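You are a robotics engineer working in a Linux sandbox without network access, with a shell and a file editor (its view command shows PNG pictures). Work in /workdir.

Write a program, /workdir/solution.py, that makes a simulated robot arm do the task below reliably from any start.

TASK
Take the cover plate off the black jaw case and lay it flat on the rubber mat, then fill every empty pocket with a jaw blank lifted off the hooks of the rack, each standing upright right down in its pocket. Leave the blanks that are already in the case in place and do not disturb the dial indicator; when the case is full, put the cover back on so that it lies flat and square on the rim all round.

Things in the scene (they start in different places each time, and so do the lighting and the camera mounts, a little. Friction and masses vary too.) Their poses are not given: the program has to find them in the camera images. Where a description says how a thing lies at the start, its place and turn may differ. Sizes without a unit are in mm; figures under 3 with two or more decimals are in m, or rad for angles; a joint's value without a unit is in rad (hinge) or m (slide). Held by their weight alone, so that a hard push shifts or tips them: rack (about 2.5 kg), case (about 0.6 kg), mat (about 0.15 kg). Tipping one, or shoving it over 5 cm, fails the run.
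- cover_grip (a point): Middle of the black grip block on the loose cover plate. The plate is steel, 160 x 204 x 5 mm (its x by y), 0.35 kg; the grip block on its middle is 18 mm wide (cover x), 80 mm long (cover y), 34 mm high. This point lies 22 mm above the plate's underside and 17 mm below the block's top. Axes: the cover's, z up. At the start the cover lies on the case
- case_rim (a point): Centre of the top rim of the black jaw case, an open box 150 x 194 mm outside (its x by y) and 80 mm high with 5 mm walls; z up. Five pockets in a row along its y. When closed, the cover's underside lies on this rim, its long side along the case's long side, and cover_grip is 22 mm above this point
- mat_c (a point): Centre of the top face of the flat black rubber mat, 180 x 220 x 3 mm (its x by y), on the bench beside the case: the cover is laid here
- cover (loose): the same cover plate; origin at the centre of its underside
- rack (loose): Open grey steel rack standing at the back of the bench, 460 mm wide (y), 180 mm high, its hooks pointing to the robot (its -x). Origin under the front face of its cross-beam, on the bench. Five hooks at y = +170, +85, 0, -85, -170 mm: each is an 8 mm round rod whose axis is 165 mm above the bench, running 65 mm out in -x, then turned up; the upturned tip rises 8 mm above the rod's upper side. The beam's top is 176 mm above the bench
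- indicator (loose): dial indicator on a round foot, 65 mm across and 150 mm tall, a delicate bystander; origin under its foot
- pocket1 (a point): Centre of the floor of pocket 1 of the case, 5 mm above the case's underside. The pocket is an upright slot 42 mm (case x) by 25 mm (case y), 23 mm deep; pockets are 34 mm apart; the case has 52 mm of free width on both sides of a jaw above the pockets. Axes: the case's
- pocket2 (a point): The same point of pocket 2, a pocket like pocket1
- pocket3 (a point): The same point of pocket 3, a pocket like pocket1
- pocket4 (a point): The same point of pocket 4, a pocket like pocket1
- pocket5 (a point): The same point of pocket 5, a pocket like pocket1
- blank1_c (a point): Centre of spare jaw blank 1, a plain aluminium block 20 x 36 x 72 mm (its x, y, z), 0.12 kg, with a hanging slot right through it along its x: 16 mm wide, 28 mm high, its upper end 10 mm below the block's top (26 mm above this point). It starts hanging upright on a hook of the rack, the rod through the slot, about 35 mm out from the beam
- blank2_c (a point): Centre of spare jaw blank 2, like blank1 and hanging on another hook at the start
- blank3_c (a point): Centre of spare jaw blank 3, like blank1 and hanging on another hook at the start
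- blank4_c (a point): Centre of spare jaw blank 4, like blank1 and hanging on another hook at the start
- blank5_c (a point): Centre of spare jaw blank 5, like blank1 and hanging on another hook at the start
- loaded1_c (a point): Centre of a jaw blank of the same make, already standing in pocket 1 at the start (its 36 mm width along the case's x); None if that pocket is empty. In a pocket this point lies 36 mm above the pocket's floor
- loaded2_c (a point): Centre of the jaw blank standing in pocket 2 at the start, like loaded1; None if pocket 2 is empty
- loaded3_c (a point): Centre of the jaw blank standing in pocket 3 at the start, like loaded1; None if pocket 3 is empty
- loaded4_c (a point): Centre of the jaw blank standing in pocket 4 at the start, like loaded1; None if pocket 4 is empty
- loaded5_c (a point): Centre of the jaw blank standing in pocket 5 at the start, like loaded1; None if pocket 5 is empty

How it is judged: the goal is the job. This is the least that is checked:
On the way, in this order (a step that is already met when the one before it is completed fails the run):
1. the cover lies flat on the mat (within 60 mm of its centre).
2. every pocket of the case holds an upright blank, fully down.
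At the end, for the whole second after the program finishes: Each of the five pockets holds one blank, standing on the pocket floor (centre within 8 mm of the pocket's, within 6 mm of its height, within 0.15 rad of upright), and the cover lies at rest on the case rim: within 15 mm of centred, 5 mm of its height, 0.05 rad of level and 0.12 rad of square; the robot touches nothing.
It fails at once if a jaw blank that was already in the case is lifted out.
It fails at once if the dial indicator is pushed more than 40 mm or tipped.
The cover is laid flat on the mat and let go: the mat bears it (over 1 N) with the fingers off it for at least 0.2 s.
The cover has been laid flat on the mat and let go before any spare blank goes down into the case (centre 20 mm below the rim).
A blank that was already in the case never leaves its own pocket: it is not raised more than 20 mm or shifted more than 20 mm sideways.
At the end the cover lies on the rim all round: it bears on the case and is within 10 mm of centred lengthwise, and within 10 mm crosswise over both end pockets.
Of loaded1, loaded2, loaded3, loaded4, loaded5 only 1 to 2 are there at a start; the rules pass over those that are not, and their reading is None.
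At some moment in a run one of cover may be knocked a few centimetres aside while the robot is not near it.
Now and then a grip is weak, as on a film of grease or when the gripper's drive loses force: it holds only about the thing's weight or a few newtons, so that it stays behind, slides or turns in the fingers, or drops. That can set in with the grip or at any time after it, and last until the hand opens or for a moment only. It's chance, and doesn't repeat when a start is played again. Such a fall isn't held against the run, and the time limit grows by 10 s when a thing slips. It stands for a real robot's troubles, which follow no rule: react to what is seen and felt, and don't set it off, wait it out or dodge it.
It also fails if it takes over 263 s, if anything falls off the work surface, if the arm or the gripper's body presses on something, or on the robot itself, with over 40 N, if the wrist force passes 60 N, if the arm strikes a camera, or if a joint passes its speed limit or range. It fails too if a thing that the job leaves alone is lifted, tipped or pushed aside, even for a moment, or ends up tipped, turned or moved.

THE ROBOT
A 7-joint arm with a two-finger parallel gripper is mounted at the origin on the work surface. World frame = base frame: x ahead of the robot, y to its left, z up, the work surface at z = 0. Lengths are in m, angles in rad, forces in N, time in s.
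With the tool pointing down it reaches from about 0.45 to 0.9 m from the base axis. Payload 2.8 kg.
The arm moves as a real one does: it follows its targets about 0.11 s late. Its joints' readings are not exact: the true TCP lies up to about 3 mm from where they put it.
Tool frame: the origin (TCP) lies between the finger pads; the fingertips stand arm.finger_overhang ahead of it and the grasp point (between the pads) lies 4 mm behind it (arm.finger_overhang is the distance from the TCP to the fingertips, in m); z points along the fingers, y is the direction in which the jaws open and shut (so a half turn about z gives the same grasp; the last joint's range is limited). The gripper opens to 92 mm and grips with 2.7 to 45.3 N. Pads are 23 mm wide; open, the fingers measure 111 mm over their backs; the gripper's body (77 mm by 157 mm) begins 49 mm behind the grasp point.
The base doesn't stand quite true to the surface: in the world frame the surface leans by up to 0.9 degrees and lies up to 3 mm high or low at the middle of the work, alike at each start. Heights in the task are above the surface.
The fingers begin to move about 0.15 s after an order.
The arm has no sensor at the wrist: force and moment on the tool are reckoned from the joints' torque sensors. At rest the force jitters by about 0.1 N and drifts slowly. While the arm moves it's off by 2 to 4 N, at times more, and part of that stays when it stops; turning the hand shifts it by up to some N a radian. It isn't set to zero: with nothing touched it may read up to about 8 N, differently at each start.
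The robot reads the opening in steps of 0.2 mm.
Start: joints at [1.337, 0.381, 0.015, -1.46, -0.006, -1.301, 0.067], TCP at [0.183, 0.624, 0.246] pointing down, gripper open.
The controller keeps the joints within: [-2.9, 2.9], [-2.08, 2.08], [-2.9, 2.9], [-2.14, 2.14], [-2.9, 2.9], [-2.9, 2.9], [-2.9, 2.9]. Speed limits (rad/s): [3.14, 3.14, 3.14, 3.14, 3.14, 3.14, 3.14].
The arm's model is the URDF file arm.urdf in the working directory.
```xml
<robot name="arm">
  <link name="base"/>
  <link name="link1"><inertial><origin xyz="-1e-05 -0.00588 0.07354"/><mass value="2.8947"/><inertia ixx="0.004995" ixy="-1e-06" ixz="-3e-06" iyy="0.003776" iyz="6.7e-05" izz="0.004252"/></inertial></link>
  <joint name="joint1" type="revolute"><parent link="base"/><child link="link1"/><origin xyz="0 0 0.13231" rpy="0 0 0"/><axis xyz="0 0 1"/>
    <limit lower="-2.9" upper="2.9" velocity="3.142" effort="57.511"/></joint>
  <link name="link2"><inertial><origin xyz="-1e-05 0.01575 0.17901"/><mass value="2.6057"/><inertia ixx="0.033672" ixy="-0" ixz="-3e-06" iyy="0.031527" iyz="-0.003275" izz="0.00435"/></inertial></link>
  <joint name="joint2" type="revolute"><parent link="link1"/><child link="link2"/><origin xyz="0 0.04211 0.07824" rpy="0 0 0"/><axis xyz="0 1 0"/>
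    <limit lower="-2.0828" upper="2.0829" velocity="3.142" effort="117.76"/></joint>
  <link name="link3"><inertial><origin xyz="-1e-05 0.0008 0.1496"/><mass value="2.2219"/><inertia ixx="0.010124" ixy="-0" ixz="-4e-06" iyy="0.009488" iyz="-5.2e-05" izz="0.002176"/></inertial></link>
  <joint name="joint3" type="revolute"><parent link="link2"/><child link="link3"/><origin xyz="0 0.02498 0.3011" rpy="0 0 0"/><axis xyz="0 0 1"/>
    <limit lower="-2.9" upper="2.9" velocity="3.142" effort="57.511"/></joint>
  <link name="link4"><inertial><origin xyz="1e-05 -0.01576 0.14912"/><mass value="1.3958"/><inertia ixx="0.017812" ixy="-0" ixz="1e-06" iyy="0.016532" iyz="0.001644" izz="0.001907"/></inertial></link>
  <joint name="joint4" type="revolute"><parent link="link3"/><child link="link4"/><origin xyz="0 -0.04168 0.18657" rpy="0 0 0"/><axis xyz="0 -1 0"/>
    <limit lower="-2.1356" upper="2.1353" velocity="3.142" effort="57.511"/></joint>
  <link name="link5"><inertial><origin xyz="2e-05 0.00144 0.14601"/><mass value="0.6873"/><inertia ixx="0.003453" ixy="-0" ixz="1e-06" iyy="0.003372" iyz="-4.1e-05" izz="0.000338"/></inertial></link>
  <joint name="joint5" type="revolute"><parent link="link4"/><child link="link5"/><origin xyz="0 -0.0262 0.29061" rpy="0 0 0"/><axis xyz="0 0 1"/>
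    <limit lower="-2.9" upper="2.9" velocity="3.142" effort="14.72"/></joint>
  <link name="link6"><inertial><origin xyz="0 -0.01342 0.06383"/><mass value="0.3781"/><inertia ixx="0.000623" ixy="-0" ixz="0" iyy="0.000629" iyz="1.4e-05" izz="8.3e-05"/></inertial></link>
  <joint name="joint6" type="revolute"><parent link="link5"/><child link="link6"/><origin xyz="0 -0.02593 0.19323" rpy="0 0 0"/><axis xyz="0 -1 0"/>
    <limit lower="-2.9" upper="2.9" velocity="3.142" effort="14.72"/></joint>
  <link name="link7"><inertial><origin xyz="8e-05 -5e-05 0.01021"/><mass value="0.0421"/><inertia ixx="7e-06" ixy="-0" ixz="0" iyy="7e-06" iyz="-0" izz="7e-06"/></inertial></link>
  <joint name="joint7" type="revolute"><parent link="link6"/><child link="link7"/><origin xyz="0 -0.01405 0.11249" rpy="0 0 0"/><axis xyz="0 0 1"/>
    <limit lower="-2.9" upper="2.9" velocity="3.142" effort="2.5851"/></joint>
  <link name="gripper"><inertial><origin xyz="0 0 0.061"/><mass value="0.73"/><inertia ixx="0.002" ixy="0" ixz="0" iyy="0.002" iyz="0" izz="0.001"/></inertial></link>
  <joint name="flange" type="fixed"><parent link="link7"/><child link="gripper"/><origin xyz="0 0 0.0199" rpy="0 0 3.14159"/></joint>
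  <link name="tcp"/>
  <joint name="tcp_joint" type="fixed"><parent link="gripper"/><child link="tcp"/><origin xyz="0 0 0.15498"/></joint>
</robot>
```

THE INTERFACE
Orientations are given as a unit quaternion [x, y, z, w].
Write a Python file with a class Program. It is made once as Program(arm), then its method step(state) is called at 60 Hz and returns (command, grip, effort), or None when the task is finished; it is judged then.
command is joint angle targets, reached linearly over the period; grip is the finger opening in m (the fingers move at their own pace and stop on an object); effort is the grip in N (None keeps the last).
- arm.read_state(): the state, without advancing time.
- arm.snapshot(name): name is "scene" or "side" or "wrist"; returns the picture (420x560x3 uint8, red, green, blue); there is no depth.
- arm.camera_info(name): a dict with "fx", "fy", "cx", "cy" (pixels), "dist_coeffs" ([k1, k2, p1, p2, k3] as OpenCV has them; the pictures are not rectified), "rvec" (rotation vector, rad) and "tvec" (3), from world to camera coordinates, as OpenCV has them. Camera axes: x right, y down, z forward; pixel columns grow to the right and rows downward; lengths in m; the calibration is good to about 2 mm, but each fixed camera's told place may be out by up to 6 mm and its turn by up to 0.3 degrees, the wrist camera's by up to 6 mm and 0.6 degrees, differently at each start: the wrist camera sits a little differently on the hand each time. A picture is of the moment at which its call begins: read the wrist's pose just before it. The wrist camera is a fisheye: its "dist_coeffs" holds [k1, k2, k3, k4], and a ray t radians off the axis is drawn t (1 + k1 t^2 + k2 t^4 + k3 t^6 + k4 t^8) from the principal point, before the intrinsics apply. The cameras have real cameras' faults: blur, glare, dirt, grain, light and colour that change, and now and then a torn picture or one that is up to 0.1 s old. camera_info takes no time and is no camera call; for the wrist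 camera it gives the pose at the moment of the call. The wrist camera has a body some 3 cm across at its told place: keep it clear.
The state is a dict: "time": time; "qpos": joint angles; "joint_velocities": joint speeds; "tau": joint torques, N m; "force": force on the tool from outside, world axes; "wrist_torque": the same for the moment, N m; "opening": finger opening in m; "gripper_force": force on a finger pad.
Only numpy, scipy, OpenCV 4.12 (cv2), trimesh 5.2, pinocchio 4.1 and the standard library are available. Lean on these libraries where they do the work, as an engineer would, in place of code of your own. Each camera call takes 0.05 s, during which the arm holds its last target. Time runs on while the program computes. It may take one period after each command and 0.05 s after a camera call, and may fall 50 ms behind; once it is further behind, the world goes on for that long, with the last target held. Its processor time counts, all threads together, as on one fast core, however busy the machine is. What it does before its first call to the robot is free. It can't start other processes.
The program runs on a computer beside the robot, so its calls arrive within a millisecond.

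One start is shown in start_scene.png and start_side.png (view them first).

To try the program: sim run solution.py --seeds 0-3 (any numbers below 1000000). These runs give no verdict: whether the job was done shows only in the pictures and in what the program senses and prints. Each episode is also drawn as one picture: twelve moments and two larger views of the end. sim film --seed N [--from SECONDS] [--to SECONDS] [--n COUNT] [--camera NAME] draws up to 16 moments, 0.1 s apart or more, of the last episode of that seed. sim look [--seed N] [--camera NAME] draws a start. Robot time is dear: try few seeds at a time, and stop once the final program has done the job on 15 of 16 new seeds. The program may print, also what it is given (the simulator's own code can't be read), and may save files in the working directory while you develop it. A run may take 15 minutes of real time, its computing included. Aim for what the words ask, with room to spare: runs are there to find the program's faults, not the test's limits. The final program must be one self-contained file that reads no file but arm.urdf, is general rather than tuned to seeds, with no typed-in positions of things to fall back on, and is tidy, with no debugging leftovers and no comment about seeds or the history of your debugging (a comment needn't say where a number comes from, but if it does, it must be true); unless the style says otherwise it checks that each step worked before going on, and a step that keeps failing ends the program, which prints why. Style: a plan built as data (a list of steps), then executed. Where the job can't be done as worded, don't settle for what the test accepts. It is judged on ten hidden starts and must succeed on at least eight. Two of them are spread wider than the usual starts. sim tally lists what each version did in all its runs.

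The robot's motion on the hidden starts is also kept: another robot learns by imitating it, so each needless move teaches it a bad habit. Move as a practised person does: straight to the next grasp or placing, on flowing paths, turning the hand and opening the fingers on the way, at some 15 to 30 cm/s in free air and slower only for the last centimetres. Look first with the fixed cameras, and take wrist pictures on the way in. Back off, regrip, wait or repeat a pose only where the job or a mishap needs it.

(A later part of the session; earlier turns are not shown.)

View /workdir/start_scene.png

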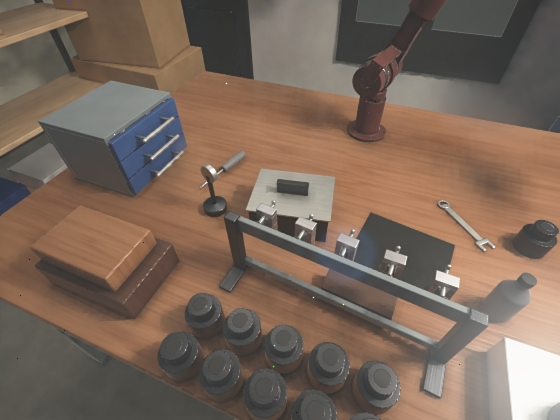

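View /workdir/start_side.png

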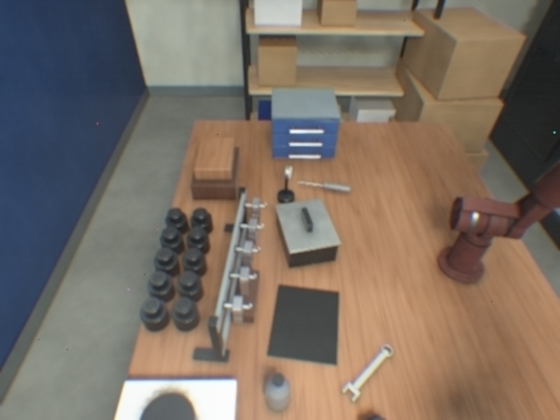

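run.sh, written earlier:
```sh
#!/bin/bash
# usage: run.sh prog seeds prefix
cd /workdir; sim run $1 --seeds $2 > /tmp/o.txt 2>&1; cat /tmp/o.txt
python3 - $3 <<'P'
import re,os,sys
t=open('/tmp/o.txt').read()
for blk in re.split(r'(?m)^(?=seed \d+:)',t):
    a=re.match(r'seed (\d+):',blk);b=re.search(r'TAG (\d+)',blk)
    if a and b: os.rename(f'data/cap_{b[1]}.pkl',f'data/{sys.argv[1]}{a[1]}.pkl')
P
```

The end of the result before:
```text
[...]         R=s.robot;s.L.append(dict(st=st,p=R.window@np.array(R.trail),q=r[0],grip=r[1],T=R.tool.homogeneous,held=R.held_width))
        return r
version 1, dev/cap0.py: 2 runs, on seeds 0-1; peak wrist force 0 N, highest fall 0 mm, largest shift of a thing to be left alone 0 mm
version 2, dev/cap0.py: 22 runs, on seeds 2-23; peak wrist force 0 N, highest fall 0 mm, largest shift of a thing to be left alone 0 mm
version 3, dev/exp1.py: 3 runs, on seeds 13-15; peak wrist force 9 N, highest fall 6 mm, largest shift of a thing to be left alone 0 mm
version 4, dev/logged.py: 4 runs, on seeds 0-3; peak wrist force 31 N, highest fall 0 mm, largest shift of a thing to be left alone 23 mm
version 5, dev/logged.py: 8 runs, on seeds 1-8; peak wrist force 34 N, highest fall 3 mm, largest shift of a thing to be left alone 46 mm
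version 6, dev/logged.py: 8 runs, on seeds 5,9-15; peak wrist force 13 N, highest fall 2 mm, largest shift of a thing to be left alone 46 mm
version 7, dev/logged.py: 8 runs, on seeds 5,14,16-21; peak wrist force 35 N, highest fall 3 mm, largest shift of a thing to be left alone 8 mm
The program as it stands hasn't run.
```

```bash
cd /workdir && cat dev/run.sh; ls pics | tail -40; ls data | head -80; cat dev/view.py; sim --help
```

```bash
cd /workdir && python3 - <<'E'
import pickle,numpy as np
for s in (5,14,18):
    d=pickle.load(open(f'data/r{s}.pkl','rb'))
    print(s)
    for n in d['notes']:
        if n[1]=='search': print('  ',round(n[0],1),round(n[2],2),n[3])
E
```

```text
#!/bin/bash
# usage: run.sh prog seeds prefix
cd /workdir; sim run $1 --seeds $2 > /tmp/o.txt 2>&1; cat /tmp/o.txt
python3 - $3 <<'P'
import re,os,sys
t=open('/tmp/o.txt').read()
for blk in re.split(r'(?m)^(?=seed \d+:)',t):
    a=re.match(r'seed (\d+):',blk);b=re.search(r'TAG (\d+)',blk)
    if a and b: os.rename(f'data/cap_{b[1]}.pkl',f'data/{sys.argv[1]}{a[1]}.pkl')
P
film_47_11.png
film_47_12.png
film_47_13.png
film_47_14.png
film_47_15.png
film_47_9.png
film_55_14.png
film_55_16.png
film_55_17.png
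film_55_18.png
film_55_19.png
film_55_20.png
film_55_21.png
film_55_5.png
look_1.png
look_2.png
m_scene0.png
m_scene1.png
m_side0.png
m_side1.png
o13.png
o14.png
o15.png
p14.png
plot.png
v1.png
v10.png
v14.png
v18.png
v18a.png
v2.png
v3.png
v4.png
v5.png
v5a.png
w13.png
w14.png
w15.png
z1.png
z2.png
coarse.pkl
e13.pkl
e14.pkl
e15.pkl
r0.pkl
r1.pkl
r10.pkl
r11.pkl
r12.pkl
r13.pkl
r14.pkl
r15.pkl
r16.pkl
r17.pkl
r18.pkl
r19.pkl
r2.pkl
r20.pkl
r21.pkl
r3.pkl
r4.pkl
r5.pkl
r6.pkl
r7.pkl
r8.pkl
r9.pkl
s0.pkl
s1.pkl
s10.pkl
s11.pkl
s12.pkl
s13.pkl
s14.pkl
s15.pkl
s16.pkl
s17.pkl
s18.pkl
s19.pkl
s2.pkl
s20.pkl
s21.pkl
s22.pkl
s23.pkl
s3.pkl
s4.pkl
s5.pkl
s6.pkl
s7.pkl
s8.pkl
s9.pkl
import sys,pickle;sys.path.insert(0,'/workdir');sys.path.insert(0,'/workdir/dev')
from off import *
SH=lambda n:{'cover':COVER,'case':CASE,'rack':RACK,'mat':MAT}.get(n,BLANK if n[:5] in('spare','pocke') else None)
def rebuild(d,F):
    S=Scene();fr={n:S.add(SH(n)) for n,*_ in F['snap']};p=d['pics'][F['pic']]
    for n,par,L,pr in F['snap']: fr[n].parent=fr.get(par);fr[n].local=pin.SE3(L);fr[n].present=pr
    fr['hand'].shape=hand_shape(p['st']['opening'])
    return S,fr,View(p['cam'],p['img'],p['info'],fr[p['cam']])
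if __name__=='__main__':
    d=pickle.load(open(f'data/r{sys.argv[1]}.pkl','rb'));t0,t1=map(float,sys.argv[2:4]) if len(sys.argv)>2 else (0,1e9);ims=[]
    for n in d['notes']:
        if t0<=n[0]<=t1: print(n)
    for i,p in enumerate(d['pics']):
        if not t0<=p['st']['time']<=t1: continue
        last={F['name']:F for F in d['fits'] if F['pic']==i};im=cv2.resize(p['img'],None,fx=1.6,fy=1.6,interpolation=cv2.INTER_CUBIC)
        im=(255*(im/255.)**.8).astype(np.uint8)
        print('%2d %.2f %s %s'%(i,p['st']['time'],p['cam'],p['name']),v6(fk(p['st']['qpos'])*DOWN),'gf %.0f'%p['st']['gripper_force'])
        for F in d['fits']:
            if F['pic']!=i: continue
            S,fr,v=rebuild(d,F);f_=fr[F['name']]
            if F['res'] is None: print('     ',F['name'],None);continue
            f_.local=f_.local*pin.exp6(F['res'][0]);tw=F['res'][0]
            print('      %-7s q=%.2f'%(F['name'],F['res'][2]),'d',np.r_[tw[:3]*1e3,np.degrees(tw[3:])],'local',v6(f_.local))
            if F is last[F['name']]:
                P=apply(f_.world,f_.shape.points);P=P[~S.hidden(v,P,f_ if F['name']=='hand' else None)];px,_,ok=v.project(apply(v.camera.world.inverse(),P))
                for q in px[ok]: cv2.circle(im,tuple((((q+.5)*1.6-.5)*16).astype(int)),12,(0,255,0),-1,cv2.LINE_AA,4)
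        im=im[90:570,200:700].copy();cv2.putText(im,'%d %.1f %s'%(i,p['st']['time'],p['name']),(4,16),0,.55,(255,255,0),2);ims.append(im)
    ims=ims[:16];ims+=[ims[0]*0]*(-len(ims)%4)
    cv2.imwrite(f'pics/v{sys.argv[1]}.png',np.vstack([np.hstack(ims[i:i+4]) for i in range(0,len(ims),4)])[...,::-1])
usage: sim [-h] {run,look,film,tally} ...

positional arguments:
  {run,look,film,tally}

options:
  -h, --help            show this help message and exit
```

```text
5
   0.0 2.73 [466.  24.  80.   0.  -0.   0.]
   0.0 2.56 [ 473.  -264.6    0.     0.    -0.    11.5]
   0.0 2.74 [670.2  76.4   0.    0.    0.   -5.7]
   27.4 2.44 [ 5.881e+02 -2.522e+02  4.400e+00  0.000e+00 -4.000e-01  3.580e+01]
14
   0.0 2.85 [465.7 138.1  80.    0.    0.   -8.6]
   0.0 2.38 [ 475.5 -128.4    0.     0.     0.    -2.9]
   0.0 2.79 [674.6  70.3   0.    0.   -0.    2.9]
   25.0 2.6 [ 4.901e+02 -1.834e+02  3.200e+00  5.000e-01 -4.000e-01 -3.800e+00]
18
   0.0 2.75 [495.5 209.5  80.    0.   -0.    2.9]
   0.0 2.35 [478.4 -87.6   0.    0.   -0.    5.7]
   0.0 2.63 [681.8  69.1   0.    0.    0.   -8.6]
   2.5 2.32 [ 4.904e+02  2.108e+02  7.910e+01  4.000e-01 -2.000e-01  2.500e+00]
   28.3 2.22 [ 5.443e+02 -8.280e+01  4.600e+00  4.000e-01 -4.000e-01  5.400e+00]
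   31.5 2.53 [ 5.436e+02 -8.450e+01  4.600e+00  4.000e-01 -4.000e-01  6.300e+00]
   31.5 1.67 [ 5.509e+02 -2.810e+01  8.210e+01  4.000e-01 -4.000e-01  9.200e+00]
   33.9 2.59 [ 5.436e+02 -8.450e+01  4.400e+00  5.000e-01 -4.000e-01  6.300e+00]
   33.9 1.68 [ 5.509e+02 -2.810e+01  8.190e+01  4.000e-01 -4.000e-01  9.200e+00]
   36.3 2.57 [ 5.436e+02 -8.450e+01  4.300e+00  5.000e-01 -4.000e-01  6.300e+00]
   36.3 1.68 [ 5.509e+02 -2.820e+01  8.180e+01  5.000e-01 -5.000e-01  9.200e+00]
   38.8 2.58 [ 5.436e+02 -8.450e+01  4.200e+00  5.000e-01 -4.000e-01  6.300e+00]
   38.8 1.67 [ 5.509e+02 -2.820e+01  8.180e+01  5.000e-01 -5.000e-01  9.200e+00]
```

View /workdir/pics/film_55_18.png

```bash
cd /workdir && python3 dev/view.py 18 27 33; cat dev/off.py | head -40
```

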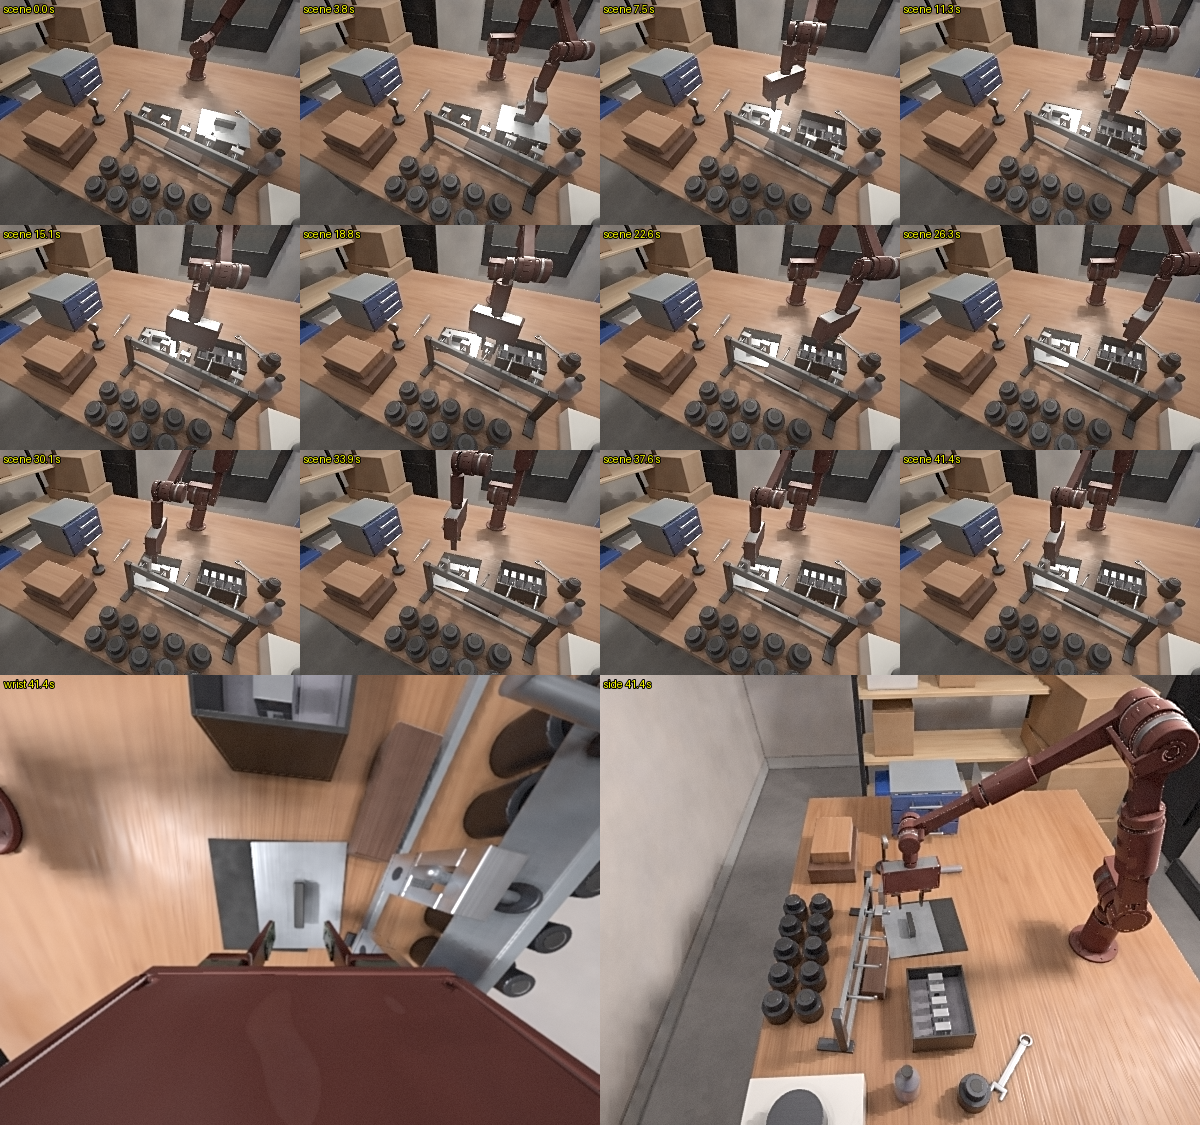

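```text
(28.3167, 'search', 2.2226405143737793, array([544.3, -82.8,   4.6,   0.4,  -0.4,   5.4]))
(31.5333, 'search', 2.528423309326172, array([543.6, -84.5,   4.6,   0.4,  -0.4,   6.3]))
(31.5333, 'search', 1.6736687421798706, array([550.9, -28.1,  82.1,   0.4,  -0.4,   9.2]))
27 28.05 wrist stand_blank [491.  199.1  54.4  -0.2  -0.3  92. ] gf 40
      spare4  q=0.47 d [ 0.1 -0.1  0.2  0.  -0.  -0. ] local [  1.6   0.1  10.1 179.9   0.2   0.1]
      spare4  q=0.48 d [ 0.8 -0.1  1.7  0.   0.2 -0. ] local [  2.3   0.1   8.6 179.9   0.    0.2]
      spare4  q=0.47 d [ 0.1 -0.1  0.3  0.1  0.  -0. ] local [   1.6    0.1    9.9 -180.     0.1    0.1]
      case    q=0.66 d [ 0.2  0.2  0.3  0.   0.1 -0.1] local [-58.7 201.4   0.7   0.    0.1   1.8]
28 28.32 scene move_cover [491.  199.1  54.1  -0.2  -0.3  92. ] gf 0
      cover   q=0.70 d [-2.   0.1 -0.1  0.6  0.1  1. ] local [ -7.7 -82.8   2.9   0.7   0.1   6.4]
29 28.37 side move_cover [491.1 199.2  54.1  -0.2  -0.3  92. ] gf 0
      cover   q=0.41 d [ 2.2 -0.1 -0.4  0.6 -0.  -0.1] local [ -4.9 -82.7   2.6   1.2   0.    6.3]
30 31.53 scene find_lost_cover [544.7 -87.6 208.4  -0.5  -1.4  96.4] gf 0
      cover   q=0.68 d [-0.2  1.6 -0.3  0.4  0.2  0.5] local [ -6.8 -82.9   2.7   0.4   0.2   6.8]
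31 31.58 side find_lost_cover [544.5 -87.8 209.1  -0.5  -1.4  96.4] gf 0
      cover   q=0.50 d [ 0.3 -0.4 -0.3  0.7  0.1 -0.2] local [ -6.2 -83.7   2.6   1.1   0.3   6.6]
32 31.63 wrist find_lost_cover [544.4 -88.  209.3  -0.4  -1.4  96.4] gf 0
      cover   q=0.80 d [-1.2 -3.9 -1.3 -1.2  0.4  0.7] local [ -7.2 -87.6   1.6  -0.2   0.7   7.3]
      cover   q=0.81 d [-0.  -0.1 -0.2 -0.2  0.1  0. ] local [ -7.1 -87.2   1.6  -0.2   0.7   7.3]
import sys,pickle,time;sys.path.insert(0,'/workdir')
import numpy as np,cv2,pinocchio as pin
from solution import *
np.set_printoptions(precision=1,suppress=True,linewidth=170)
m=pin.buildModelFromUrdf('arm.urdf');D=m.createData();f=m.getFrameId('tcp')
def fk(q): pin.framesForwardKinematics(m,D,q);return D.oMf[f].copy()
def v6(T): return np.r_[T.translation*1e3,np.degrees(pin.rpy.matrixToRpy(T.rotation))]
def draw(S,view,img,frames,k=2):
    im=cv2.resize(img,None,fx=k,fy=k,interpolation=cv2.INTER_CUBIC)
    for fr in frames:
        P=apply(fr.world,fr.shape.points);P=P[~S.hidden(view,P,fr if fr in view.camera.lineage() else None)]
        if len(P)==0: continue
        px,_,ok=view.project(apply(view.camera.world.inverse(),P))
        for p in px[ok]: cv2.circle(im,tuple((((p+.5)*k-.5)*16).astype(int)),14,(0,255,0),-1,cv2.LINE_AA,4)
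    return im
RES=[]
def resid(S,v,F):
    sh=F.shape;idx=np.where(~S.hidden(v,apply(F.world,sh.points),F if F in v.camera.lineage() else None))[0]
    px,n,mo,w=S.edge_geometry(v,v.camera.world.inverse()*F.world,sh.points[idx],sh.tangents[idx]);st,of=v.edges_across(px,n,6)
    mt=st*np.exp(-.5*(of/3)**2);k=mt.argmax(1);r=np.arange(len(k));ok=(w>0)&(mt[r,k]>.3)
    eid=np.r_[0,np.cumsum((np.linalg.norm(np.diff(sh.points,axis=0)-sh.tangents[:-1],axis=1)>1e-6))]
    return eid[idx][ok],mo[ok,:3],of[r,k][ok],sh.points[idx][ok]
def report():
    for nm,i in(('hand',0),('rack',id(RACK)),('cover',id(COVER)),('case',id(CASE)),('blank',id(BLANK))):
        R=[r for r in RES if r[0]==i];e,A,b,P=[np.concatenate([r[k] for r in R]) for k in(1,2,3,4)];print(nm)
        for k in np.unique(e):
            s=e==k
            if s.sum()<15: continue
            w=np.ones(s.sum());a=A[s]*1e-3
            for it in range(5):
                x=np.linalg.solve(a.T@(a*w[:,None])+.02*s.sum()*np.eye(3),a.T@(w*b[s]));w=1/(1+(a@x-b[s])**2)
            print('  ',k,s.sum(),P[s].mean(0)*1e3,'shift',x,'px %.2f'%np.median(b[s]))
if __name__=='__main__':
  for sd in map(int,sys.argv[1:]):
    d=pickle.load(open(f'data/e{sd}.pkl','rb'));S=Scene();ims=[]
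    bench=S.add();hand=S.add();cams={n:S.add() for n in('scene','side','wrist')};cover=S.add(COVER);case=S.add(CASE);rack=S.add(RACK);mat=S.add(MAT);bl=[S.add(BLANK) for i in range(5)]
    S.place(bench,None,pose(.55),spread(0,0,3,.01,.01,0));V={}
    for p in d['pics']:
        n=p['name'];c=p['cam'];T=fk(p['st']['qpos']);S.place(hand,None,T,spread(.5,.5,.5,.001,.001,.001));hand.shape=hand_shape(p['st']['opening'])
        if not cams[c].present:
```

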